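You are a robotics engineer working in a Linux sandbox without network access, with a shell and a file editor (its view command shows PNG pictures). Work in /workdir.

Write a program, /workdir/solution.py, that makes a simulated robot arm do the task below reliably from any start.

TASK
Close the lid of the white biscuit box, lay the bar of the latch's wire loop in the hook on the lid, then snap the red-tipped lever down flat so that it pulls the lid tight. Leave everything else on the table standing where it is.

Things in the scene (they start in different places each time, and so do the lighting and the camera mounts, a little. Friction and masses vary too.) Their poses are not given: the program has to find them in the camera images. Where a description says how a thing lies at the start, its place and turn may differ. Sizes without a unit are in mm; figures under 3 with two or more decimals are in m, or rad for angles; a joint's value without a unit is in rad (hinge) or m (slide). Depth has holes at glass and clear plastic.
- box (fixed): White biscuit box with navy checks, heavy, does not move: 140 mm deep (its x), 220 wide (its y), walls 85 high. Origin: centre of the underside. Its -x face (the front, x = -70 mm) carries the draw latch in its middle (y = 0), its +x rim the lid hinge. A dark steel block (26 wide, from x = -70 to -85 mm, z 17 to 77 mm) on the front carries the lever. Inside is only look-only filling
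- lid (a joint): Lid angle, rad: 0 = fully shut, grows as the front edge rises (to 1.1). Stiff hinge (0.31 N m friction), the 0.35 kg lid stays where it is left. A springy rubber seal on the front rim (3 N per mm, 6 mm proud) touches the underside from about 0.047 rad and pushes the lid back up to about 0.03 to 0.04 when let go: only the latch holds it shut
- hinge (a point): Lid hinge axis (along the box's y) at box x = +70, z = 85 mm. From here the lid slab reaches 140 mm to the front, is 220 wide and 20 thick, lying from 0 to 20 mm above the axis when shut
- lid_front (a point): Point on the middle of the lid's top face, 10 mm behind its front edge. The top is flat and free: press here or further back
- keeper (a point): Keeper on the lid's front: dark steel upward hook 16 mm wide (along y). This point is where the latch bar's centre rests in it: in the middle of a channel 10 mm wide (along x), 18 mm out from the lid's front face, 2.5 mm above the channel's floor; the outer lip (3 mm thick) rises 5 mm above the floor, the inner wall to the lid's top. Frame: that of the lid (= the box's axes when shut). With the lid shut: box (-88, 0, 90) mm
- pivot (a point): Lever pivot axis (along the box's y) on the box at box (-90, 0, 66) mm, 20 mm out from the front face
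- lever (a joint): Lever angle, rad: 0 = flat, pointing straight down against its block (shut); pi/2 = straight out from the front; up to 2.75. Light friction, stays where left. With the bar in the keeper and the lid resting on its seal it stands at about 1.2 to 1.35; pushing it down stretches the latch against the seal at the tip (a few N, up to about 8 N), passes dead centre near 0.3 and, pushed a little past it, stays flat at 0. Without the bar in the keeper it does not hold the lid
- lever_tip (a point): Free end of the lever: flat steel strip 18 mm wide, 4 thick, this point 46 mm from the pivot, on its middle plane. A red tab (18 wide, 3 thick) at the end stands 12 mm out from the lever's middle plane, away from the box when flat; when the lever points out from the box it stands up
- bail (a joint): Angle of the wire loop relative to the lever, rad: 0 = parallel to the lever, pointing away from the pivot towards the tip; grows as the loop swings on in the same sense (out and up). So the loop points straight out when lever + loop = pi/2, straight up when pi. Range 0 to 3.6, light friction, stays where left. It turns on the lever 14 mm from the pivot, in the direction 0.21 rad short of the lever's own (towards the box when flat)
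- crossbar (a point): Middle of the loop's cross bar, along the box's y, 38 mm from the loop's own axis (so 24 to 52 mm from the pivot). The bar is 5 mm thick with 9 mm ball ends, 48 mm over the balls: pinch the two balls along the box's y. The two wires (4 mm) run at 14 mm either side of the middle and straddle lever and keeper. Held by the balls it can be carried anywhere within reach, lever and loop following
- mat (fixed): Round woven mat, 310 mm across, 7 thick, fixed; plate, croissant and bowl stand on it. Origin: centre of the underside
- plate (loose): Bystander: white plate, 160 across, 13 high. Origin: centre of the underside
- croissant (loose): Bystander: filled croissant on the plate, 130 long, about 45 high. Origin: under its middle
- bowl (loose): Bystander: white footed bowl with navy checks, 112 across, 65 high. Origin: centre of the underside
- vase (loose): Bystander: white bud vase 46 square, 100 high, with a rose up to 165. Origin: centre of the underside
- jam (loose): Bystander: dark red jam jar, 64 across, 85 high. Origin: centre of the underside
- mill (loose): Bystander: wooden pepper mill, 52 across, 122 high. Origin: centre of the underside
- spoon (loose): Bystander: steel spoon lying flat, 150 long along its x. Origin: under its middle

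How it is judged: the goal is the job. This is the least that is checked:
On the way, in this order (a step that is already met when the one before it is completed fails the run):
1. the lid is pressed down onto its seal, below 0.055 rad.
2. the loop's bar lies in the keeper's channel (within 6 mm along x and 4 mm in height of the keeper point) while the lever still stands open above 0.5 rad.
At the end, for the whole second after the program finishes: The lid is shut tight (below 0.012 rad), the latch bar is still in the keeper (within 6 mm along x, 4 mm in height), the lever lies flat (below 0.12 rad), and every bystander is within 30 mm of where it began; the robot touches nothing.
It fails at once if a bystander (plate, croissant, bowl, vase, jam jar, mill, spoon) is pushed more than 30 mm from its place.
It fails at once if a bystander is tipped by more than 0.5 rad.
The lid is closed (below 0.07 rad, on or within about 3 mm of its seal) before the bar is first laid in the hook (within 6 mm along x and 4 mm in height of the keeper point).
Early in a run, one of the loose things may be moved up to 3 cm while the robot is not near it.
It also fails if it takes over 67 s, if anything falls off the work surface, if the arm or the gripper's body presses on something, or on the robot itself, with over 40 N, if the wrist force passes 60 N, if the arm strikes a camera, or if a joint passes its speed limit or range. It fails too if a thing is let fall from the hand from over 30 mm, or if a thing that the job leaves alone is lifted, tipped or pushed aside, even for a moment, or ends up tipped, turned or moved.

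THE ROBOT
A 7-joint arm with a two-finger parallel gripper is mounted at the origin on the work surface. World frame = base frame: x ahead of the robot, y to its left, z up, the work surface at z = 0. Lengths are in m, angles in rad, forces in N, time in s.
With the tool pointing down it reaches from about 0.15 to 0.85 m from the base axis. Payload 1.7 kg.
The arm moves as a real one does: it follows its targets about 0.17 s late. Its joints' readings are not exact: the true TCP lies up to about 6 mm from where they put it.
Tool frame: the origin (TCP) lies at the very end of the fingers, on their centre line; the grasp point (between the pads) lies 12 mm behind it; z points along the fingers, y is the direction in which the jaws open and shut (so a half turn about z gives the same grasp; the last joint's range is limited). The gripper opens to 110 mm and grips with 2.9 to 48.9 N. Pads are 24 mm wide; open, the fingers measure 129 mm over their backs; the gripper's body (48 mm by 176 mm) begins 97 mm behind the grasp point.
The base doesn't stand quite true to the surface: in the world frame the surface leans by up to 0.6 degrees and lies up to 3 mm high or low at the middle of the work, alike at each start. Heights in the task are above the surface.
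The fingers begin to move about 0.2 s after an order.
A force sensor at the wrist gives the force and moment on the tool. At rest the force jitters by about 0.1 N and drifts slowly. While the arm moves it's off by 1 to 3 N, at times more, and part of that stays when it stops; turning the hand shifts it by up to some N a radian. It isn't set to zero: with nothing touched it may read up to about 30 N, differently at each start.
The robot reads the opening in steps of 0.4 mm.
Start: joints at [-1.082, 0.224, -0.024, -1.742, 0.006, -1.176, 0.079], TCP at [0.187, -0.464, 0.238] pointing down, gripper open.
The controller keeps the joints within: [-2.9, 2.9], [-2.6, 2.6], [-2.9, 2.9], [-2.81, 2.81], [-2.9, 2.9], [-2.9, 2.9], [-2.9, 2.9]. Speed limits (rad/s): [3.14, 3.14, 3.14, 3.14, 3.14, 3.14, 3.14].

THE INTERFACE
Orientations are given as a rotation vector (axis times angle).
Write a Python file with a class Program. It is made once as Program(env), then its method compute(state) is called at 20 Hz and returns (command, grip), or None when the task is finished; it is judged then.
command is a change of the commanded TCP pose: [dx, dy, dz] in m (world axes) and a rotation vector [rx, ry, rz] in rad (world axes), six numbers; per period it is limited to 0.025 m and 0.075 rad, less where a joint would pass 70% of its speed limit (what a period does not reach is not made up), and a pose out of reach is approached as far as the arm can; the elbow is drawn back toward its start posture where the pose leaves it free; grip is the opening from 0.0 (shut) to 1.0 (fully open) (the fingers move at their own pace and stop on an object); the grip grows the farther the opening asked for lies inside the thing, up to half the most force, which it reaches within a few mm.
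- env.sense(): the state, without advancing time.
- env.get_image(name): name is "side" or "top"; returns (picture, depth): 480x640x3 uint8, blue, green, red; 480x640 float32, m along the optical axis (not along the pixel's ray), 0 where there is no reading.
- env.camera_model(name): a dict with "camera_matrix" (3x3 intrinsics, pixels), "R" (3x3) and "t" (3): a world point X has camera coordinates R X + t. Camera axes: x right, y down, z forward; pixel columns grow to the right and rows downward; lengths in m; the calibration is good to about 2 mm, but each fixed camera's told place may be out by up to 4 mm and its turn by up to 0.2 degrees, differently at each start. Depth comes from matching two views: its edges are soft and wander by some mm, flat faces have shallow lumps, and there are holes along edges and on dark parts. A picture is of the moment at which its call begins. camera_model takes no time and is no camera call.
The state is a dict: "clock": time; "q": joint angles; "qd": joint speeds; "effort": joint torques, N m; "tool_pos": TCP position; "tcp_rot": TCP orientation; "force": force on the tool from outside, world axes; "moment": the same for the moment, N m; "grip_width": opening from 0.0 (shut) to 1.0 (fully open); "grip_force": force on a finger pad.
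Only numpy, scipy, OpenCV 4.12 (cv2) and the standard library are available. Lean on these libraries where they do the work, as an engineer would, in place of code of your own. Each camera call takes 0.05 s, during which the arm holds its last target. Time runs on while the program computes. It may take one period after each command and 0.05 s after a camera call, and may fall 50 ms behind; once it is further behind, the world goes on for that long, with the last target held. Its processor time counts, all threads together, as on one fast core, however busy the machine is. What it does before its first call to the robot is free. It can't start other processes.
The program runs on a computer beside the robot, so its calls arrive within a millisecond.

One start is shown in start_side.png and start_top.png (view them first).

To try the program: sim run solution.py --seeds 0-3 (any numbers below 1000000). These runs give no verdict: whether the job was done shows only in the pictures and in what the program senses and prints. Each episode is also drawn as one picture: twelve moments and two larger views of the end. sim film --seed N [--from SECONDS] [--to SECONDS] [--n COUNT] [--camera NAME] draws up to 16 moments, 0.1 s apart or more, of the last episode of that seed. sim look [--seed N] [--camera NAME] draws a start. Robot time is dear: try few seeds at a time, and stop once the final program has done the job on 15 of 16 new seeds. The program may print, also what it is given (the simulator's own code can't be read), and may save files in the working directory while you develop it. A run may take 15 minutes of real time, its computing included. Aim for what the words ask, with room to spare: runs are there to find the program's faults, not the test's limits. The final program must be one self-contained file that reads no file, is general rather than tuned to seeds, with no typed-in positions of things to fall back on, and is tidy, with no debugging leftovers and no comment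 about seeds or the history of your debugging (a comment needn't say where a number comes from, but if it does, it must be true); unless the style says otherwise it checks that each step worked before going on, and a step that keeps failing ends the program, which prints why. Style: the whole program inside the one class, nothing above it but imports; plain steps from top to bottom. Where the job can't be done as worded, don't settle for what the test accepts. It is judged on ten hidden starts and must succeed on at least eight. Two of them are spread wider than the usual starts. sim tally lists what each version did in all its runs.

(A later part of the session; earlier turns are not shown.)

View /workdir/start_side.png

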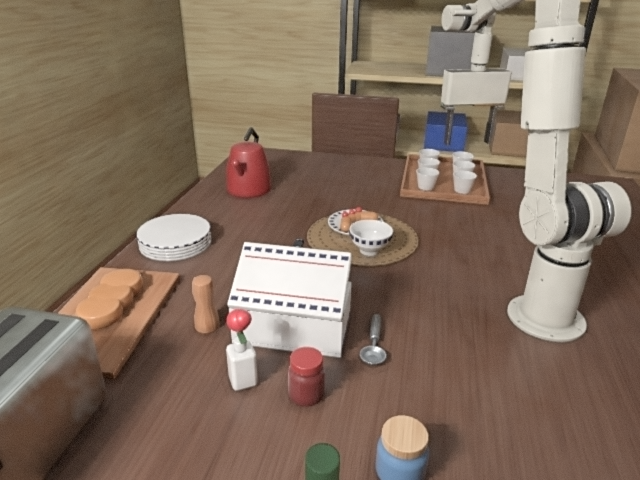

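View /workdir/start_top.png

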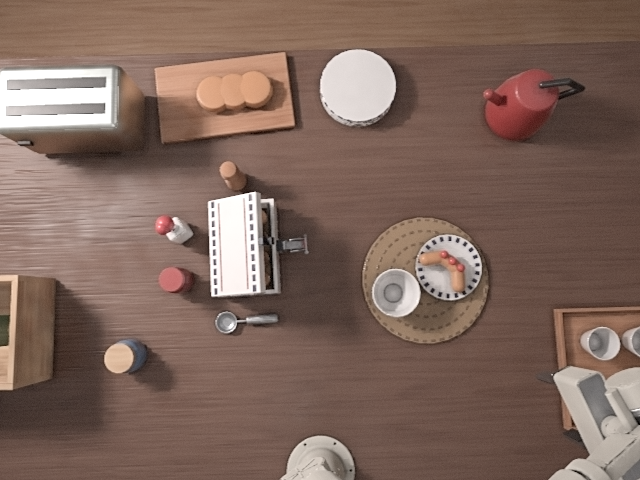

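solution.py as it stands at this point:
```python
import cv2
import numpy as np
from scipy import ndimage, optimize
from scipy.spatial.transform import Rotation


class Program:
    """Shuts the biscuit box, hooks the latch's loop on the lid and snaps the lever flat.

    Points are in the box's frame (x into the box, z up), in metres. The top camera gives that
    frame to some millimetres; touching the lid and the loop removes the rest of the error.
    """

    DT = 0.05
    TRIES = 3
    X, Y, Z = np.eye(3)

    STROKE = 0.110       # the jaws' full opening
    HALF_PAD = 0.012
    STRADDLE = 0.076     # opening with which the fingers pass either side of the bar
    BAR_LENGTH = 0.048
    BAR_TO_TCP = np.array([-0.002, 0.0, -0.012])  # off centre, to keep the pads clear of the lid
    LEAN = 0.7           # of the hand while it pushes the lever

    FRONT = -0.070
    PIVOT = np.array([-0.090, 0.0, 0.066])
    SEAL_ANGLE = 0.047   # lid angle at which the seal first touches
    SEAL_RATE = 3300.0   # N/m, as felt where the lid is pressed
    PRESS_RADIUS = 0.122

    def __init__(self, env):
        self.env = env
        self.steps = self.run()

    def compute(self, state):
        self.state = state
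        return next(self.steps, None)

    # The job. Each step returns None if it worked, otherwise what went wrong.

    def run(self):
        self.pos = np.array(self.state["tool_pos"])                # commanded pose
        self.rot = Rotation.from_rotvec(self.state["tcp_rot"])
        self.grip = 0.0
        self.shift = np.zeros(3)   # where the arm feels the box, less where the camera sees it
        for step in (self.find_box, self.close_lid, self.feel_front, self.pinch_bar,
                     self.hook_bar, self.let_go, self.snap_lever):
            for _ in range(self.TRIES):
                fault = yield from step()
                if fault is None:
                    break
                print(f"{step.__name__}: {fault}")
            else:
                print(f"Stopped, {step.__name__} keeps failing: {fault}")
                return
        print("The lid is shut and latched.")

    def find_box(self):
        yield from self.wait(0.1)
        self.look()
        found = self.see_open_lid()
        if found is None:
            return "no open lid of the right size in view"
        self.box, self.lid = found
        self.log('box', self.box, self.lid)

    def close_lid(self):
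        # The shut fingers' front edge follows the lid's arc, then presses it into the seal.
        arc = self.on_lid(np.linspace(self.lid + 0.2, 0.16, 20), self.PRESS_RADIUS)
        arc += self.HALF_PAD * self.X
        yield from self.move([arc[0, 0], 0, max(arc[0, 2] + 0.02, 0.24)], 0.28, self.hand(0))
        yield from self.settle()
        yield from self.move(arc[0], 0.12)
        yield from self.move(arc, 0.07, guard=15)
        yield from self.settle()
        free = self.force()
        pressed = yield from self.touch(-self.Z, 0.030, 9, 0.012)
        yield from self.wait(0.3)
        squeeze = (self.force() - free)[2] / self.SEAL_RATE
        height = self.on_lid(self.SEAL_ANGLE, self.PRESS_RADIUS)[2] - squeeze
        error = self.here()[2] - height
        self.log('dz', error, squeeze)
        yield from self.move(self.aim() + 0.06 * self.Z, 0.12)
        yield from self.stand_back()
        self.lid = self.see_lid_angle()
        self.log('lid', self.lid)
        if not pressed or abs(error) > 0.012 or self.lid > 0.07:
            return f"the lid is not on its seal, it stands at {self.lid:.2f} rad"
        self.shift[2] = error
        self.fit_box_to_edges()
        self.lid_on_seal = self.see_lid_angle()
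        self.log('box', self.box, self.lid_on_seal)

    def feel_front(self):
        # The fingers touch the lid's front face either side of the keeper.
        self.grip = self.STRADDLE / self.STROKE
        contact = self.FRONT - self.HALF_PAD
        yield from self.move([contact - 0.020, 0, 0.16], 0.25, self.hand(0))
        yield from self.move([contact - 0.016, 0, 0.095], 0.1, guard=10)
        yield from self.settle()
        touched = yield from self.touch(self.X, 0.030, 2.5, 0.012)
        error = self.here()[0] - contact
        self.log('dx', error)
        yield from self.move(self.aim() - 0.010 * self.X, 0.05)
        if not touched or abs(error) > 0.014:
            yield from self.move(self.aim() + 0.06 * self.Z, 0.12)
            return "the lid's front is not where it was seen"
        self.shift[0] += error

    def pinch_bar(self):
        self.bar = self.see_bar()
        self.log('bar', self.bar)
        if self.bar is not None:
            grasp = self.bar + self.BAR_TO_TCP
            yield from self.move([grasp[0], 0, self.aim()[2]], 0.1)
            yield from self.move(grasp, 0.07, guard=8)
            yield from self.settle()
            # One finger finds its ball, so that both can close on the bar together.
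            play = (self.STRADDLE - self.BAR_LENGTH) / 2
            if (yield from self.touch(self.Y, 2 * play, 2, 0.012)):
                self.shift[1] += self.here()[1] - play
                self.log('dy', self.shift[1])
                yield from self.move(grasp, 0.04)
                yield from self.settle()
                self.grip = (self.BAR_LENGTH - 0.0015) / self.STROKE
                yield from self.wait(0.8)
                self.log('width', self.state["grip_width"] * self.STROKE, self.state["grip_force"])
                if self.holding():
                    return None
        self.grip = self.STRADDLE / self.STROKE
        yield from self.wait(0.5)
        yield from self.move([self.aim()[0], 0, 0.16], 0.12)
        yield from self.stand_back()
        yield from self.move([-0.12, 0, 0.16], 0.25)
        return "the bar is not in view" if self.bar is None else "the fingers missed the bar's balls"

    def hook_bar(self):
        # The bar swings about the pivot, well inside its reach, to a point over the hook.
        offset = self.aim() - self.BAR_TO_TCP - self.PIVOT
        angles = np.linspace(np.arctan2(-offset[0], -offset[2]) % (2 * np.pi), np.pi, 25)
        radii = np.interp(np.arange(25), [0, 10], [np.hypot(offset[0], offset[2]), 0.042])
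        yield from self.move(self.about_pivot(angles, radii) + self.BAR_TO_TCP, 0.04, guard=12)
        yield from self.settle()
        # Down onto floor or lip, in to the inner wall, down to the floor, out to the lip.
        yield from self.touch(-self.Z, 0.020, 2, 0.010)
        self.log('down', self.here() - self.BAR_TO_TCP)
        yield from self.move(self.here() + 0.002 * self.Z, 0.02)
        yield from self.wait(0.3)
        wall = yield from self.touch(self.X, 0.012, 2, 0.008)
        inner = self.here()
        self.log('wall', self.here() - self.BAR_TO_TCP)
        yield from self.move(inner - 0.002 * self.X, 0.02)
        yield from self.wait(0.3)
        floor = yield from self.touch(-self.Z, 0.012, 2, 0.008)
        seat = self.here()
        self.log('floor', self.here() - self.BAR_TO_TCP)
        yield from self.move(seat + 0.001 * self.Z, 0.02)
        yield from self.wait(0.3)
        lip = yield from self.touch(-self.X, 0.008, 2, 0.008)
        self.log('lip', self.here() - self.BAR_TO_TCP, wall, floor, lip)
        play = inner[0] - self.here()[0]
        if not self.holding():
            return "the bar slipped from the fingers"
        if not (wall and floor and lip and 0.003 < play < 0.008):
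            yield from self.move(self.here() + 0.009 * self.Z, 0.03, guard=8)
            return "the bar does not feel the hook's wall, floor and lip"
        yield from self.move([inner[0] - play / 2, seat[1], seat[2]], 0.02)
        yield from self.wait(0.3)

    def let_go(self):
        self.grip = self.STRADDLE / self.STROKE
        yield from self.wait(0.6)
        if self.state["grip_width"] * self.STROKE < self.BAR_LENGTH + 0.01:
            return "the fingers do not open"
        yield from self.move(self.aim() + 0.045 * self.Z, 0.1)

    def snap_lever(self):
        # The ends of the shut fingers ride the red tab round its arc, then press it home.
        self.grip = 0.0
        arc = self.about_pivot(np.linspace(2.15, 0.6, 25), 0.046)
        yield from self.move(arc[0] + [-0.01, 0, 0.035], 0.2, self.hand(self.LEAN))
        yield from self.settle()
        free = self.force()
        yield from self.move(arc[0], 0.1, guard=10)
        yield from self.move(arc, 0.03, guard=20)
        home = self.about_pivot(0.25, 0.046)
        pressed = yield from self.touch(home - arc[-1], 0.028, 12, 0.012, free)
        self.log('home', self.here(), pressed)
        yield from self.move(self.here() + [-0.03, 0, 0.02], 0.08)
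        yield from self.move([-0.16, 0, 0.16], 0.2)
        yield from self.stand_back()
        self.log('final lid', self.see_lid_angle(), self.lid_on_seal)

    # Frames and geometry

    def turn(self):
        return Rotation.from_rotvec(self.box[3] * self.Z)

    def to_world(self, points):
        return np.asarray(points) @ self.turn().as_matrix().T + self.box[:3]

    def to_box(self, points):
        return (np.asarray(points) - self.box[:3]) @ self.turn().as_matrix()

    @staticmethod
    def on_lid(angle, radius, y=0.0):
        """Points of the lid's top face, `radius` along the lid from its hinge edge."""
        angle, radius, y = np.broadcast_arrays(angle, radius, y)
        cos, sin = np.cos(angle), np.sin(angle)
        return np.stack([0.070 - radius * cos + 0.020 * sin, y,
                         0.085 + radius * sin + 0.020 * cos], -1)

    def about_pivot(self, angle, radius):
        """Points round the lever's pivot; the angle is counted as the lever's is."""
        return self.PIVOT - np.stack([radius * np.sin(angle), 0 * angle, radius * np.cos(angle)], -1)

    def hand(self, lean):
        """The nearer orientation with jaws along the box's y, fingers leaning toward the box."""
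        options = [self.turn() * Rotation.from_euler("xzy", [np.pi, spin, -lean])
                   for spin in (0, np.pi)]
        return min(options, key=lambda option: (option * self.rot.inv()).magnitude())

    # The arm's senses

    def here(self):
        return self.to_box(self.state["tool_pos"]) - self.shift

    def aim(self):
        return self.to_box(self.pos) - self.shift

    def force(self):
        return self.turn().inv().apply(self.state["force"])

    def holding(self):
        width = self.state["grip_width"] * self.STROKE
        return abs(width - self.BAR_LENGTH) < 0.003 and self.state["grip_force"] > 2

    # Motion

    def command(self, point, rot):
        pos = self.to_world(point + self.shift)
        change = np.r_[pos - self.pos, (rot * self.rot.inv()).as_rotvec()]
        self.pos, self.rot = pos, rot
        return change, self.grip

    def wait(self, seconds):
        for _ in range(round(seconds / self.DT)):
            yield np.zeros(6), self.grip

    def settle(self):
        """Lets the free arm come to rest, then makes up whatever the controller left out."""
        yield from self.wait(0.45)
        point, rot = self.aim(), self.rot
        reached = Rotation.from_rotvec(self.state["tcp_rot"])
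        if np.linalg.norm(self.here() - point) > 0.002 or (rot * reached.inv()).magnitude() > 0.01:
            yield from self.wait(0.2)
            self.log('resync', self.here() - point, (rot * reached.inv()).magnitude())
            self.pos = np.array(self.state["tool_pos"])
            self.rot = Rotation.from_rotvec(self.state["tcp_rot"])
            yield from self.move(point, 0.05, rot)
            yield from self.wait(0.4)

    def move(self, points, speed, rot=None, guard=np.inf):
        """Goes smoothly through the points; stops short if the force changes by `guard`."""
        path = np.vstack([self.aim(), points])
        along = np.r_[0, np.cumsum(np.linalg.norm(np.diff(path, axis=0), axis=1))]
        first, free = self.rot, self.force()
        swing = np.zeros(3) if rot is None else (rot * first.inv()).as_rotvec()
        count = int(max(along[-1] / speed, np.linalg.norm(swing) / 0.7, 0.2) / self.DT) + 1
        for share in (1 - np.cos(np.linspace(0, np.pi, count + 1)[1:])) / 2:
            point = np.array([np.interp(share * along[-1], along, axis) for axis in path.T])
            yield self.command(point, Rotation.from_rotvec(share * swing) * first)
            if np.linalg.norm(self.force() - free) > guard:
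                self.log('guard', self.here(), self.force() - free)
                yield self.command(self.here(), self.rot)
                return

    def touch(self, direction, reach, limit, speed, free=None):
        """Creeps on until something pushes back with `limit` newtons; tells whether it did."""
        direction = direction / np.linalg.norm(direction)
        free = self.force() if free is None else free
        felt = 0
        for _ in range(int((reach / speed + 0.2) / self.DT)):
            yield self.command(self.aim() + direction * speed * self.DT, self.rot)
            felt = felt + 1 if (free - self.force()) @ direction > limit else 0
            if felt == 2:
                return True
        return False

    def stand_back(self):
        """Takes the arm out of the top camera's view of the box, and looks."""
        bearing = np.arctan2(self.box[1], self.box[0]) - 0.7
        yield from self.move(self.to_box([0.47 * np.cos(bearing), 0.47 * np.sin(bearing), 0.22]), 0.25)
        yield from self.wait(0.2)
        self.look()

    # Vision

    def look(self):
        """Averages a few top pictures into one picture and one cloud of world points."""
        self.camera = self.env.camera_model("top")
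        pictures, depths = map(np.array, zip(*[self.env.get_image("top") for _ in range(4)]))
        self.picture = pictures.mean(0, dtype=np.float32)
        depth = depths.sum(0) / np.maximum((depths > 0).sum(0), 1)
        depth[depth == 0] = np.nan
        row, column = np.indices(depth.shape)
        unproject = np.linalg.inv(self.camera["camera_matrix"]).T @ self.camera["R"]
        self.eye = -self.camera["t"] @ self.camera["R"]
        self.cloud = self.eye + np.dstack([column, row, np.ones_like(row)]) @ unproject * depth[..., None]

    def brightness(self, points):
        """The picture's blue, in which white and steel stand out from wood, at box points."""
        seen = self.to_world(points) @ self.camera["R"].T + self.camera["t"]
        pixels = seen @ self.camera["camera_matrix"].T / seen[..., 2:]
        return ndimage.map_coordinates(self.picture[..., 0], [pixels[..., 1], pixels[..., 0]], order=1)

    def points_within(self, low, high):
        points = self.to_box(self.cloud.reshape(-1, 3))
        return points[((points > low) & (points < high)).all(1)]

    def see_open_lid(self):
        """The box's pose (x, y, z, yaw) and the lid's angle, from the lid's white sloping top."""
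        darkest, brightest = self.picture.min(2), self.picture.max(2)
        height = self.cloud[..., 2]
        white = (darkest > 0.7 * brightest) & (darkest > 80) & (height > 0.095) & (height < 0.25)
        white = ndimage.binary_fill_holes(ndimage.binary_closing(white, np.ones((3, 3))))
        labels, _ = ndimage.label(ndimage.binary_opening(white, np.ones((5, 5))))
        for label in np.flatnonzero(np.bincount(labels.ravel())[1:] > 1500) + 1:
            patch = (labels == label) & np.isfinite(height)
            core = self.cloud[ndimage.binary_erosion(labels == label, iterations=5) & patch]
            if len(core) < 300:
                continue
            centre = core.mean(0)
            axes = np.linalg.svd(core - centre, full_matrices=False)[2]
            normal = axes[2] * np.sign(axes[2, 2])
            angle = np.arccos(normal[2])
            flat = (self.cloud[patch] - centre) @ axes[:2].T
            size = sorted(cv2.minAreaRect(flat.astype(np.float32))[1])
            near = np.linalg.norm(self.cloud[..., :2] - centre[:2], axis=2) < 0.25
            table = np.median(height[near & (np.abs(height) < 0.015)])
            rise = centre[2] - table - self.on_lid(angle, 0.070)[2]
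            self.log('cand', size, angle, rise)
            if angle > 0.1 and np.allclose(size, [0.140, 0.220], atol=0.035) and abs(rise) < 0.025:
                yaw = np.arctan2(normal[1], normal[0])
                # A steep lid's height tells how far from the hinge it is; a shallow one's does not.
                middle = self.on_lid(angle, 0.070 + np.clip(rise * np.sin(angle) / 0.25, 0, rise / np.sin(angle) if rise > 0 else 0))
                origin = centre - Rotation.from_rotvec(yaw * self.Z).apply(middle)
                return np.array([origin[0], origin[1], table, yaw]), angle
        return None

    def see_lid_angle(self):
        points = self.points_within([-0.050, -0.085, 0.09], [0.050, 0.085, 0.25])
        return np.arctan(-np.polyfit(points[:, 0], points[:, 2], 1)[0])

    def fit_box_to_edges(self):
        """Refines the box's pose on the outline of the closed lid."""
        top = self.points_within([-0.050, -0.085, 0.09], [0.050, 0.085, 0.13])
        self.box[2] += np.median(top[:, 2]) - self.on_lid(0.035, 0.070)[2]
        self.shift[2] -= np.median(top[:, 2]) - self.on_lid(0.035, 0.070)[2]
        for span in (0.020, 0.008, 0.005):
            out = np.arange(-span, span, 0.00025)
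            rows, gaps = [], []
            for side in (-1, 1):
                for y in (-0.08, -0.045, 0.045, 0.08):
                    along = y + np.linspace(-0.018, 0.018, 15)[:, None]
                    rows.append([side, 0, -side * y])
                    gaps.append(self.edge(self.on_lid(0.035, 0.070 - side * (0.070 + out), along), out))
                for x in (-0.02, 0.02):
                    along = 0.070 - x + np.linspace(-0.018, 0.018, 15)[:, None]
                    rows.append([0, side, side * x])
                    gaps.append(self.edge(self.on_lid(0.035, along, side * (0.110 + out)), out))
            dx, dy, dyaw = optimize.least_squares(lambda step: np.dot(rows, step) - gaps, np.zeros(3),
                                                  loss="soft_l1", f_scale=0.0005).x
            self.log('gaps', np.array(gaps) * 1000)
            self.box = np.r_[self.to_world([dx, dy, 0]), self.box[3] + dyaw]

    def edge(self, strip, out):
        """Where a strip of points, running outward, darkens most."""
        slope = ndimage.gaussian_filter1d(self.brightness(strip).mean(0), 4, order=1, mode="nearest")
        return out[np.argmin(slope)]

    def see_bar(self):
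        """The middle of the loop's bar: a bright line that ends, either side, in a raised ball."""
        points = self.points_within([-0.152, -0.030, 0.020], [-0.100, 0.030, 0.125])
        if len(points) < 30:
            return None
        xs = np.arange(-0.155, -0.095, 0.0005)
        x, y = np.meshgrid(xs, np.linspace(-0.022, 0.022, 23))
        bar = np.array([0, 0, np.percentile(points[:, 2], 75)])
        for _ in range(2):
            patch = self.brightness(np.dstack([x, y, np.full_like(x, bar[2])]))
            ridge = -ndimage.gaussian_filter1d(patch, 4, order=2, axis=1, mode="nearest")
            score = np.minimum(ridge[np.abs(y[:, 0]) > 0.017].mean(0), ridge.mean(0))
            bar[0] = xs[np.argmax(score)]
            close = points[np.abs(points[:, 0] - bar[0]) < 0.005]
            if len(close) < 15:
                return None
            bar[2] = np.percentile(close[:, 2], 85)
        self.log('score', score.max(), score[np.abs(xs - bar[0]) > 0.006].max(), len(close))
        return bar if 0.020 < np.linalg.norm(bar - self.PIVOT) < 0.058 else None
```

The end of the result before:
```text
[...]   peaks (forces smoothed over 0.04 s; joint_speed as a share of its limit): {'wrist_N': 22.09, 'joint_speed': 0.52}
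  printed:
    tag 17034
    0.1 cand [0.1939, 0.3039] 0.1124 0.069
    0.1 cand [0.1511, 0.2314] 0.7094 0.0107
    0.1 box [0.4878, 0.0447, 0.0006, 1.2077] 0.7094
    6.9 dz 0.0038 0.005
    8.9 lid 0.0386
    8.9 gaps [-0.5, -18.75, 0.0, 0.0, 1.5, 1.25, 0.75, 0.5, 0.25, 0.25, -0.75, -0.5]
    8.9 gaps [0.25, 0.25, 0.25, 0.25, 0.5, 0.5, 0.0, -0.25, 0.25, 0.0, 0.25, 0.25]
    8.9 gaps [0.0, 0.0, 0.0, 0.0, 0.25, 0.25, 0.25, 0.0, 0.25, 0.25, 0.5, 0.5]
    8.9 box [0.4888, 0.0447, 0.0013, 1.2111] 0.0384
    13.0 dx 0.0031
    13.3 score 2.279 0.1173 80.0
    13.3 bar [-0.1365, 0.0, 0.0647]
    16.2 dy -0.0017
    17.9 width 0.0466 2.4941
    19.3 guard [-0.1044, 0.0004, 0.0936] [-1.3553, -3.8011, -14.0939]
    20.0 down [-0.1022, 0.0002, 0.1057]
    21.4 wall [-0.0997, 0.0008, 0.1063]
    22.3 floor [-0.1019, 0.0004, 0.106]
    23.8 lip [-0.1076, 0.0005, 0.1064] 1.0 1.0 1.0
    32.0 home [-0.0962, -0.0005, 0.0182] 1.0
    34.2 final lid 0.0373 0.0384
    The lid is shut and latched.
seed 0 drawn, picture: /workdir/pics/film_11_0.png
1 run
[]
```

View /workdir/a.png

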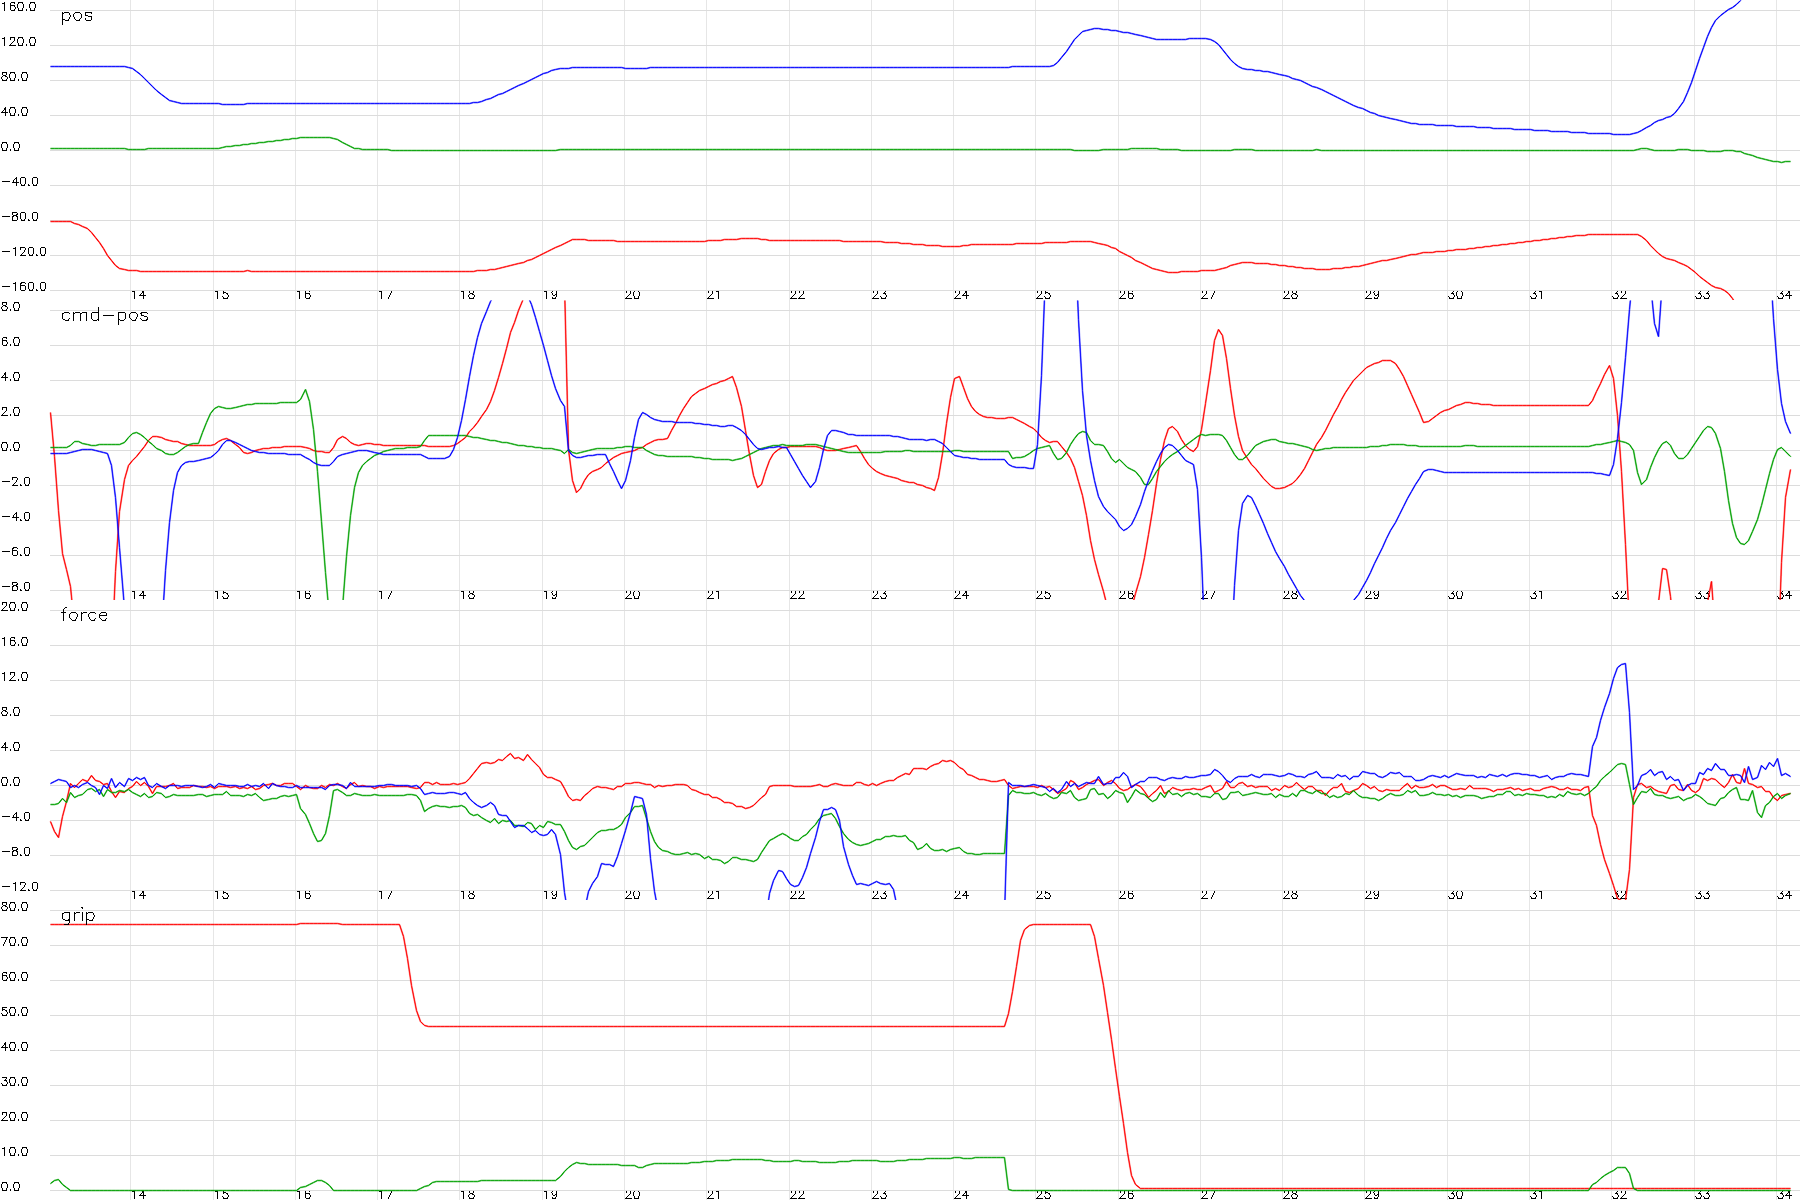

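```bash
cd /workdir; python3 plot.py 17034 17.2 19.7 1; sim film --seed 0 --from 17.5 --to 25.5 --n 4 --camera side; python3 -c "
import cv2,glob,os
f=max(glob.glob('pics/*'),key=os.path.getmtime);print(f,cv2.imread(f).shape)"
```

```text
17.22 [-1.387e+02 -1.000e-01  5.290e+01] [ 0.2  0.1 -0.3] [-0.2 -1.2 -0.1] 75.8 0.0
17.27 [-1.387e+02 -1.000e-01  5.290e+01] [ 0.2  0.1 -0.3] [-0.2 -1.1 -0.1] 75.8 0.0
17.32 [-1.387e+02 -1.000e-01  5.290e+01] [ 0.2  0.1 -0.2] [-0.2 -1.2 -0.1] 72.5 0.0
17.37 [-1.387e+02 -1.000e-01  5.290e+01] [ 0.2  0.1 -0.2] [-0.2 -1.1 -0.1] 66.2 0.0
17.42 [-1.387e+02 -1.000e-01  5.290e+01] [ 0.2  0.1 -0.2] [-0.3 -1.1 -0.2] 58.4 0.0
17.47 [-1.387e+02 -1.000e-01  5.290e+01] [ 0.2  0.1 -0.2] [-0.3 -1.2 -0.1] 51.4 0.0
17.52 [-138.7   -0.2   52.9] [ 0.2  0.2 -0.2] [-0.3 -1.7 -0.4] 48.1 0.5
17.57 [-138.8   -0.6   53.1] [ 0.3  0.6 -0.4] [ 0.3 -3.1 -1.1] 47.0 1.1
17.62 [-138.7   -0.8   53.2] [ 0.2  0.8 -0.5] [ 0.2 -2.7 -0.9] 46.6 1.1
17.67 [-138.7   -0.8   53.2] [ 0.2  0.8 -0.5] [ 0.  -2.5 -0.9] 46.6 2.0
17.72 [-138.7   -0.8   53.2] [ 0.2  0.8 -0.5] [ 0.3 -2.3 -1. ] 46.6 2.4
17.77 [-138.7   -0.8   53.2] [ 0.2  0.8 -0.5] [ 0.1 -2.4 -1. ] 46.6 2.5
17.82 [-138.7   -0.8   53.2] [ 0.2  0.8 -0.5] [ 0.1 -2.4 -0.9] 46.6 2.5
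17.87 [-138.7   -0.8   53.2] [ 0.2  0.8 -0.4] [ 0.1 -2.5 -0.9] 46.6 2.5
17.92 [-138.7   -0.8   53.2] [0.3 0.8 0. ] [ 0.1 -2.5 -0.9] 46.6 2.5
17.97 [-138.7   -0.8   53.2] [0.4 0.8 0.7] [ 0.1 -2.5 -1. ] 46.6 2.5
18.02 [-138.7   -0.8   53.2] [0.5 0.8 1.7] [ 0.1 -2.4 -1. ] 46.6 2.5
18.07 [-138.7   -0.8   53.2] [0.7 0.8 2.9] [ 0.3 -2.5 -0.9] 46.6 2.5
18.12 [-138.7   -0.8   53.3] [1.  0.8 4.2] [ 0.7 -3.3 -1.5] 46.6 2.6
18.17 [-138.5   -0.7   53.7] [1.3 0.7 5.4] [ 1.3 -3.5 -2. ] 46.6 2.6
18.22 [-138.3   -0.7   54.6] [1.6 0.7 6.4] [ 1.8 -3.4 -2.3] 46.6 2.6
18.27 [-137.9   -0.7   55.8] [1.9 0.7 7.2] [ 2.4 -3.7 -2.5] 46.6 2.6
18.32 [-137.5   -0.6   57.3] [2.3 0.6 7.9] [ 2.5 -4.1 -2.4] 46.6 2.6
18.37 [-136.9   -0.6   59. ] [2.8 0.6 8.5] [ 2.4 -4.2 -2. ] 46.6 2.6
18.42 [-136.3   -0.5   60.9] [3.4 0.5 8.9] [ 2.6 -3.8 -2.3] 46.6 2.6
18.47 [-135.5   -0.5   62.9] [4.1 0.5 9.3] [ 3.  -4.4 -3.4] 46.6 2.6
18.52 [-134.6   -0.4   65.1] [4.9 0.4 9.5] [ 2.9 -4.1 -3.5] 46.6 2.6
18.57 [-133.6   -0.4   67.3] [5.8 0.4 9.5] [ 3.3 -4.1 -3.4] 46.6 2.6
18.62 [-132.4   -0.4   69.6] [6.7 0.4 9.4] [ 3.6 -4.1 -4.1] 46.6 2.7
18.67 [-131.1   -0.3   71.9] [7.3 0.3 9.5] [ 3.  -4.6 -4.9] 46.6 2.7
18.72 [-129.6   -0.3   74.2] [8.  0.3 9.5] [ 3.2 -4.7 -4.6] 46.6 2.7
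18.77 [-128.1   -0.2   76.5] [8.7 0.2 9.3] [ 2.8 -4.7 -4.7] 46.6 2.7
18.82 [-126.5   -0.2   78.8] [9.5 0.2 8.9] [ 3.5 -4.3 -5. ] 46.6 2.7
18.87 [-124.6   -0.2   81.1] [10.1  0.2  8.3] [ 2.9 -4.4 -5.4] 46.6 2.7
18.92 [-122.6   -0.2   83.3] [10.5  0.2  7.6] [ 2.5 -5.1 -5.2] 46.6 2.7
18.97 [-1.204e+02 -1.000e-01  8.530e+01] [10.8  0.1  6.8] [ 2.  -4.6 -5.7] 46.6 2.7
19.02 [-1.181e+02 -1.000e-01  8.720e+01] [10.9  0.1  6. ] [ 1.2 -4.8 -5.7] 46.6 2.7
19.07 [-1.157e+02 -1.000e-01  8.890e+01] [10.9  0.1  5.1] [ 0.9 -4.2 -5.6] 46.6 2.7
19.12 [-1.133e+02 -1.000e-01  9.040e+01] [10.8  0.1  4.3] [ 0.9 -4.3 -5. ] 46.6 2.7
19.17 [-1.109e+02 -1.000e-01  9.160e+01] [10.4  0.1  3.5] [ 0.7 -4.5 -5.6] 46.6 2.8
19.22 [-108.6    0.    92.6] [10.1 -0.   2.8] [ 0.4 -4.5 -7.9] 46.6 3.8
19.27 [-106.4    0.2   93.2] [ 9.5 -0.2  2.5] [ -0.4  -5.3 -12.3] 46.6 5.2
19.32 [-104.4    0.4   93.6] [0. 0. 0.] [ -1.3  -6.3 -15. ] 46.6 6.5
19.37 [-102.6    0.5   93.9] [-1.8 -0.1 -0.3] [ -1.8  -7.2 -17.9] 46.6 7.4
19.42 [-102.     0.6   94. ] [-2.4 -0.2 -0.4] [ -1.6  -7.4 -17.9] 46.6 7.8
19.47 [-102.2    0.5   94. ] [-2.2 -0.1 -0.4] [ -1.7  -7.  -17.3] 46.6 7.7
19.52 [-102.6    0.5   93.9] [-1.8 -0.1 -0.4] [ -1.2  -6.9 -14.4] 46.6 7.5
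19.57 [-103.     0.4   93.9] [-1.4 -0.  -0.3] [ -0.8  -6.4 -12.2] 46.6 7.4
19.62 [-103.2    0.4   93.9] [-1.2  0.  -0.3] [ -0.4  -6.  -11.2] 46.6 7.3
19.67 [-103.3    0.3   93.8] [-1.1  0.1 -0.3] [ -0.2  -5.4 -10.4] 46.6 7.3
picture: /workdir/pics/part_0_0.png
pics/part_0_0.png (900, 1200, 3)
```

View /workdir/pics/part_0_0.png

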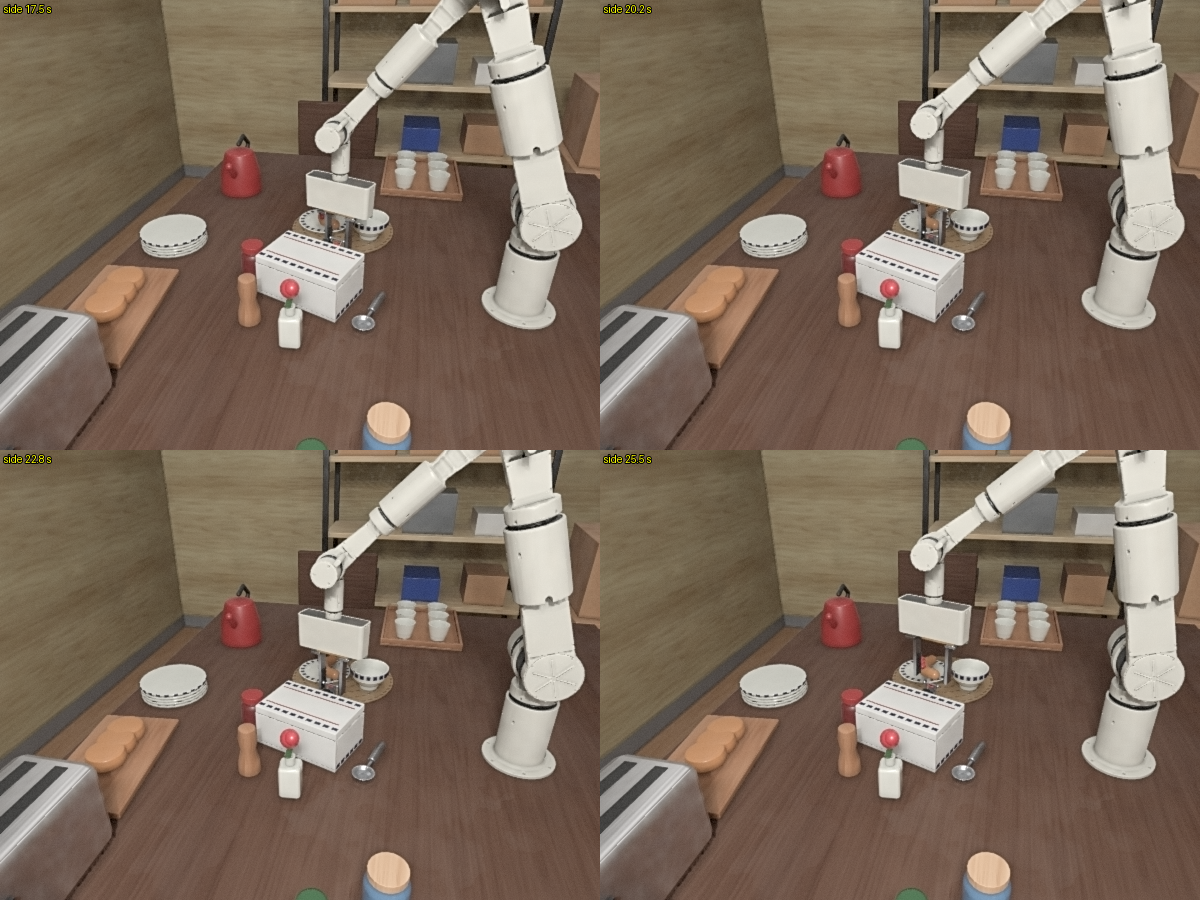

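```bash
cd /workdir; python3 -c "
import cv2,numpy as np,pickle
im=cv2.imread('pics/part_0_0.png')
c=[im[y+195:y+265,x+300:x+370] for y in (0,450) for x in (0,600)]
d=pickle.load(open('logs/17034.pk','rb'))
c+=[l['picture'].astype('u1')[235:305,295:365] for l in d['looks'][1:3]]
c=[cv2.resize(a,None,fx=8,fy=8,interpolation=cv2.INTER_CUBIC) for a in c]
cv2.imwrite('a.png',np.vstack([np.hstack(c[:3]),np.hstack(c[3:])]))"
```

View /workdir/a.png

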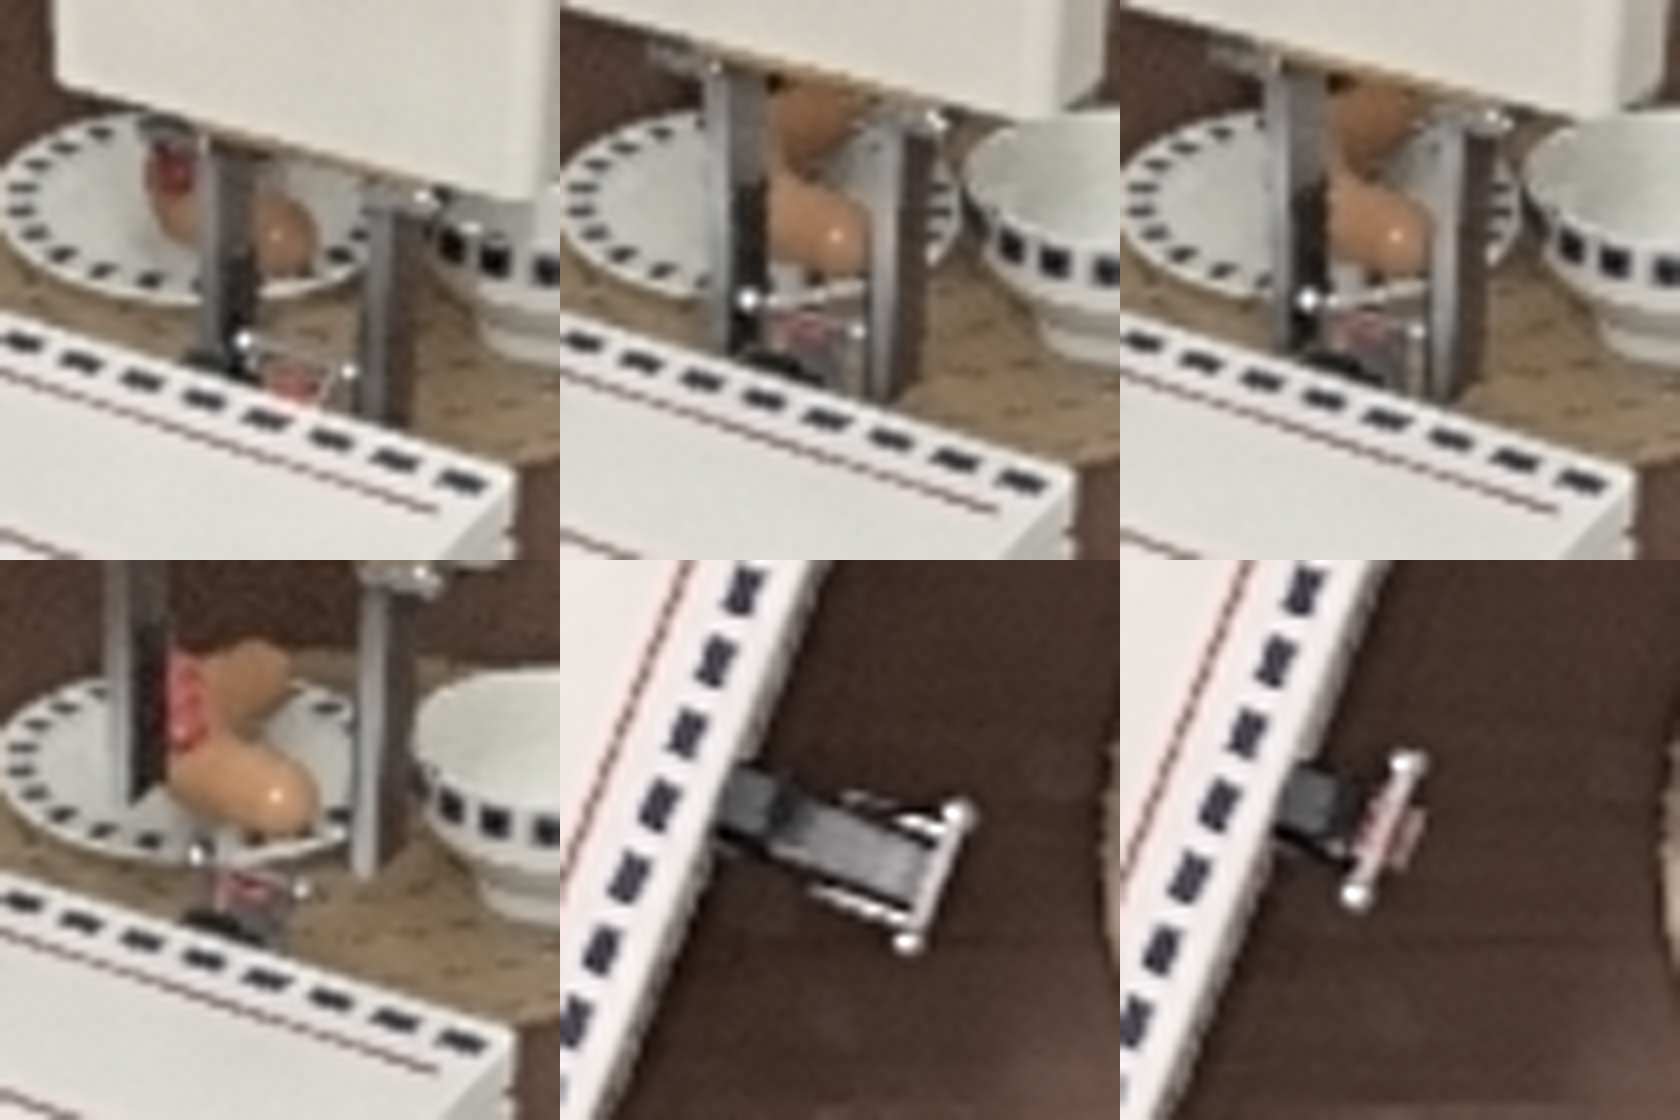

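```bash
cd /workdir; cat > t.py <<'E'
import pickle,numpy as np
from scipy.spatial.transform import Rotation as R
d=pickle.load(open('logs/17034.pk','rb'));g=pickle.load(open('data/3.pk','rb'));cam=g['side_m']
box=d['log'][-1]['box'];M=R.from_rotvec([0,0,box[3]]).as_matrix();print(d['log'][-1]['shift'])
def pr(p):
    q=cam['camera_matrix']@(cam['R']@(M@np.array(p)/1000+box[:3])+cam['t']);uv=(q[:2]/q[2]+.5)*.9375
    return ((uv-[300,195])*8).round()
for z in (55,65,75,85): print(z,pr([-136.5,-19.5,z]),pr([-136.5,19.5,z]))
for z in (105,115): print(z,pr([-98,-19.5,z]),pr([-98,19.5,z]))
print('tip',pr([-104,24,94]),pr([-104,-24,94]),'lid corner',pr([-70,110,110]),pr([-70,-110,110]))
E
python3 t.py
```

```text
[ 0.00308352 -0.00171103  0.00307917]
55 [249. 371.] [356. 405.]
65 [250. 344.] [358. 378.]
75 [251. 317.] [359. 350.]
85 [252. 289.] [360. 322.]
105 [191. 283.] [302. 317.]
115 [192. 255.] [303. 288.]
tip [323. 345.] [188. 303.] lid corner [532. 427.] [-103.  230.]
```

```bash
cd /workdir; python3 - <<'E'
s=open('solution.py').read()
s=s.replace("self.BAR_LENGTH - 0.0015) / self.STROKE","self.BAR_LENGTH - 0.003) / self.STROKE")
s=s.replace("[-0.002, 0.0, -0.012]","[-0.002, 0.0, -0.016]")
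s=s.replace("np.percentile(close[:, 2], 85)","np.percentile(close[:, 2], 85) / 0.83")
s=s.replace("self.pinch_bar,\n","self.pinch_bar, self.raise_bar,\n")
a=s.index("    def hook_bar");b=s.index("    def let_go")
s=s[:a]+'''    def raise_bar(self):
        # The bar swings about the pivot, well inside its reach, until it is just short of the hook.
        start = self.aim() - self.BAR_TO_TCP - self.PIVOT
        angles = np.linspace(np.arctan2(-start[0], -start[2]) % (2 * np.pi), 2.82, 25)
        radii = np.interp(np.arange(25), [0, 12], [np.hypot(start[0], start[2]), 0.040])
        yield from self.move(self.about_pivot(angles, radii) + self.BAR_TO_TCP, 0.04, guard=10)
        yield from self.settle()
        # Lifting it until the latch is taut shows how high it sits in the fingers.
        taut = yield from self.touch(self.Z, 0.028, 3, 0.012)
        self.hold = np.r_[self.BAR_TO_TCP[:2], self.here()[2] - self.TOP_OF_REACH]
        self.log('taut', self.here(), self.hold, 'true z' * 0 or self.bar[2] + self.BAR_TO_TCP[2] - self.hold[2])
        yield from self.move(self.here() - 0.008 * self.Z, 0.03)
        if not (taut and self.holding()):
            return "the latch does not hang from the fingers"

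    def hook_bar(self):
        # In over the lip to the hook's inner wall, down to its floor, and out to its lip.
        yield from self.move([-0.091, 0, 0.105] + self.hold, 0.03, guard=10)
        yield from self.wait(0.4)
        wall = yield from self.touch(self.X, 0.012, 2, 0.008)
        inner = self.here()
        self.log('wall', self.here() - self.hold)
        yield from self.move(inner - 0.002 * self.X, 0.02)
        yield from self.wait(0.3)
        floor = yield from self.touch(-self.Z, 0.016, 2, 0.008)
        seat = self.here()
        self.log('floor', self.here() - self.hold)
        yield from self.move(seat + 0.0005 * self.Z, 0.02)
        yield from self.wait(0.3)
        lip = yield from self.touch(-self.X, 0.008, 2, 0.008)
        self.log('lip', self.here() - self.hold, wall, floor, lip)
        play = inner[0] - self.here()[0]
        seat[0] = inner[0] - play / 2
        if not self.holding():
            return "the bar slipped from the fingers"
        in_place = np.allclose(seat - self.hold, self.KEEPER, rtol=0, atol=0.005)
        if not (wall and floor and lip and in_place and 0.003 < play < 0.008):
            yield from self.move([*self.here()[:2], 0.106 + self.hold[2]], 0.03, guard=8)
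            return "the bar does not feel the hook's wall, floor and lip"
        yield from self.move(seat, 0.02)
        yield from self.wait(0.3)

'''+s[b:]
s=s.replace("    SEAL_ANGLE","    KEEPER = np.array([-0.088, 0.0, 0.095])  # with the lid resting on its seal\n    TOP_OF_REACH = 0.115  # height of the bar with the lever at its upper stop\n    SEAL_ANGLE",1)
s=s.replace("yield from self.move(self.aim() + 0.045 * self.Z, 0.1)","yield from self.move([*self.aim()[:2], 0.135], 0.1)")
open('solution.py','w').write(s)
E
cat solution.py tail.py > dev.py; sim run dev.py --seeds 0; python3 plot.py 17034 13 60
```

View /workdir/a.png

```text
seed 0: ran (36.72 s, 0.07 s of it while the program computed)
  peaks (forces smoothed over 0.04 s; joint_speed as a share of its limit): {'wrist_N': 23.89, 'joint_speed': 0.52}
  printed:
    tag 17034
    0.1 cand [0.1939, 0.3039] 0.1124 0.069
    0.1 cand [0.1511, 0.2314] 0.7094 0.0107
    0.1 box [0.4878, 0.0447, 0.0006, 1.2077] 0.7094
    6.9 dz 0.0038 0.005
    8.9 lid 0.0386
    8.9 gaps [-0.5, -18.75, 0.0, 0.0, 1.5, 1.25, 0.75, 0.5, 0.25, 0.25, -0.75, -0.5]
    8.9 gaps [0.25, 0.25, 0.25, 0.25, 0.5, 0.5, 0.0, -0.25, 0.25, 0.0, 0.25, 0.25]
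    8.9 gaps [0.0, 0.0, 0.0, 0.0, 0.25, 0.25, 0.25, 0.0, 0.25, 0.25, 0.5, 0.5]
    8.9 box [0.4888, 0.0447, 0.0013, 1.2111] 0.0384
    13.0 dx 0.0031
    13.3 score 2.3006 0.1608 78.0
    13.3 bar [-0.136, 0.0, 0.0786]
    16.0 dy -0.002
    17.7 width 0.0462 24.45
    20.1 taut [-0.1044, 0.0001, 0.0956] [-0.002, 0.0, -0.0194] 0.082
    22.2 wall [-0.0862, -0.0001, 0.1052]
    24.3 floor [-0.0885, -0.0002, 0.0949]
    25.5 lip [-0.0918, -0.0003, 0.0958] 1.0 1.0 1.0
    33.1 home [-0.1029, -0.0003, 0.0222] 1.0
    35.2 final lid 0.0025 0.0384
    The lid is shut and latched.
seed 0 drawn, picture: /workdir/pics/film_12_0.png
1 run
[]
```

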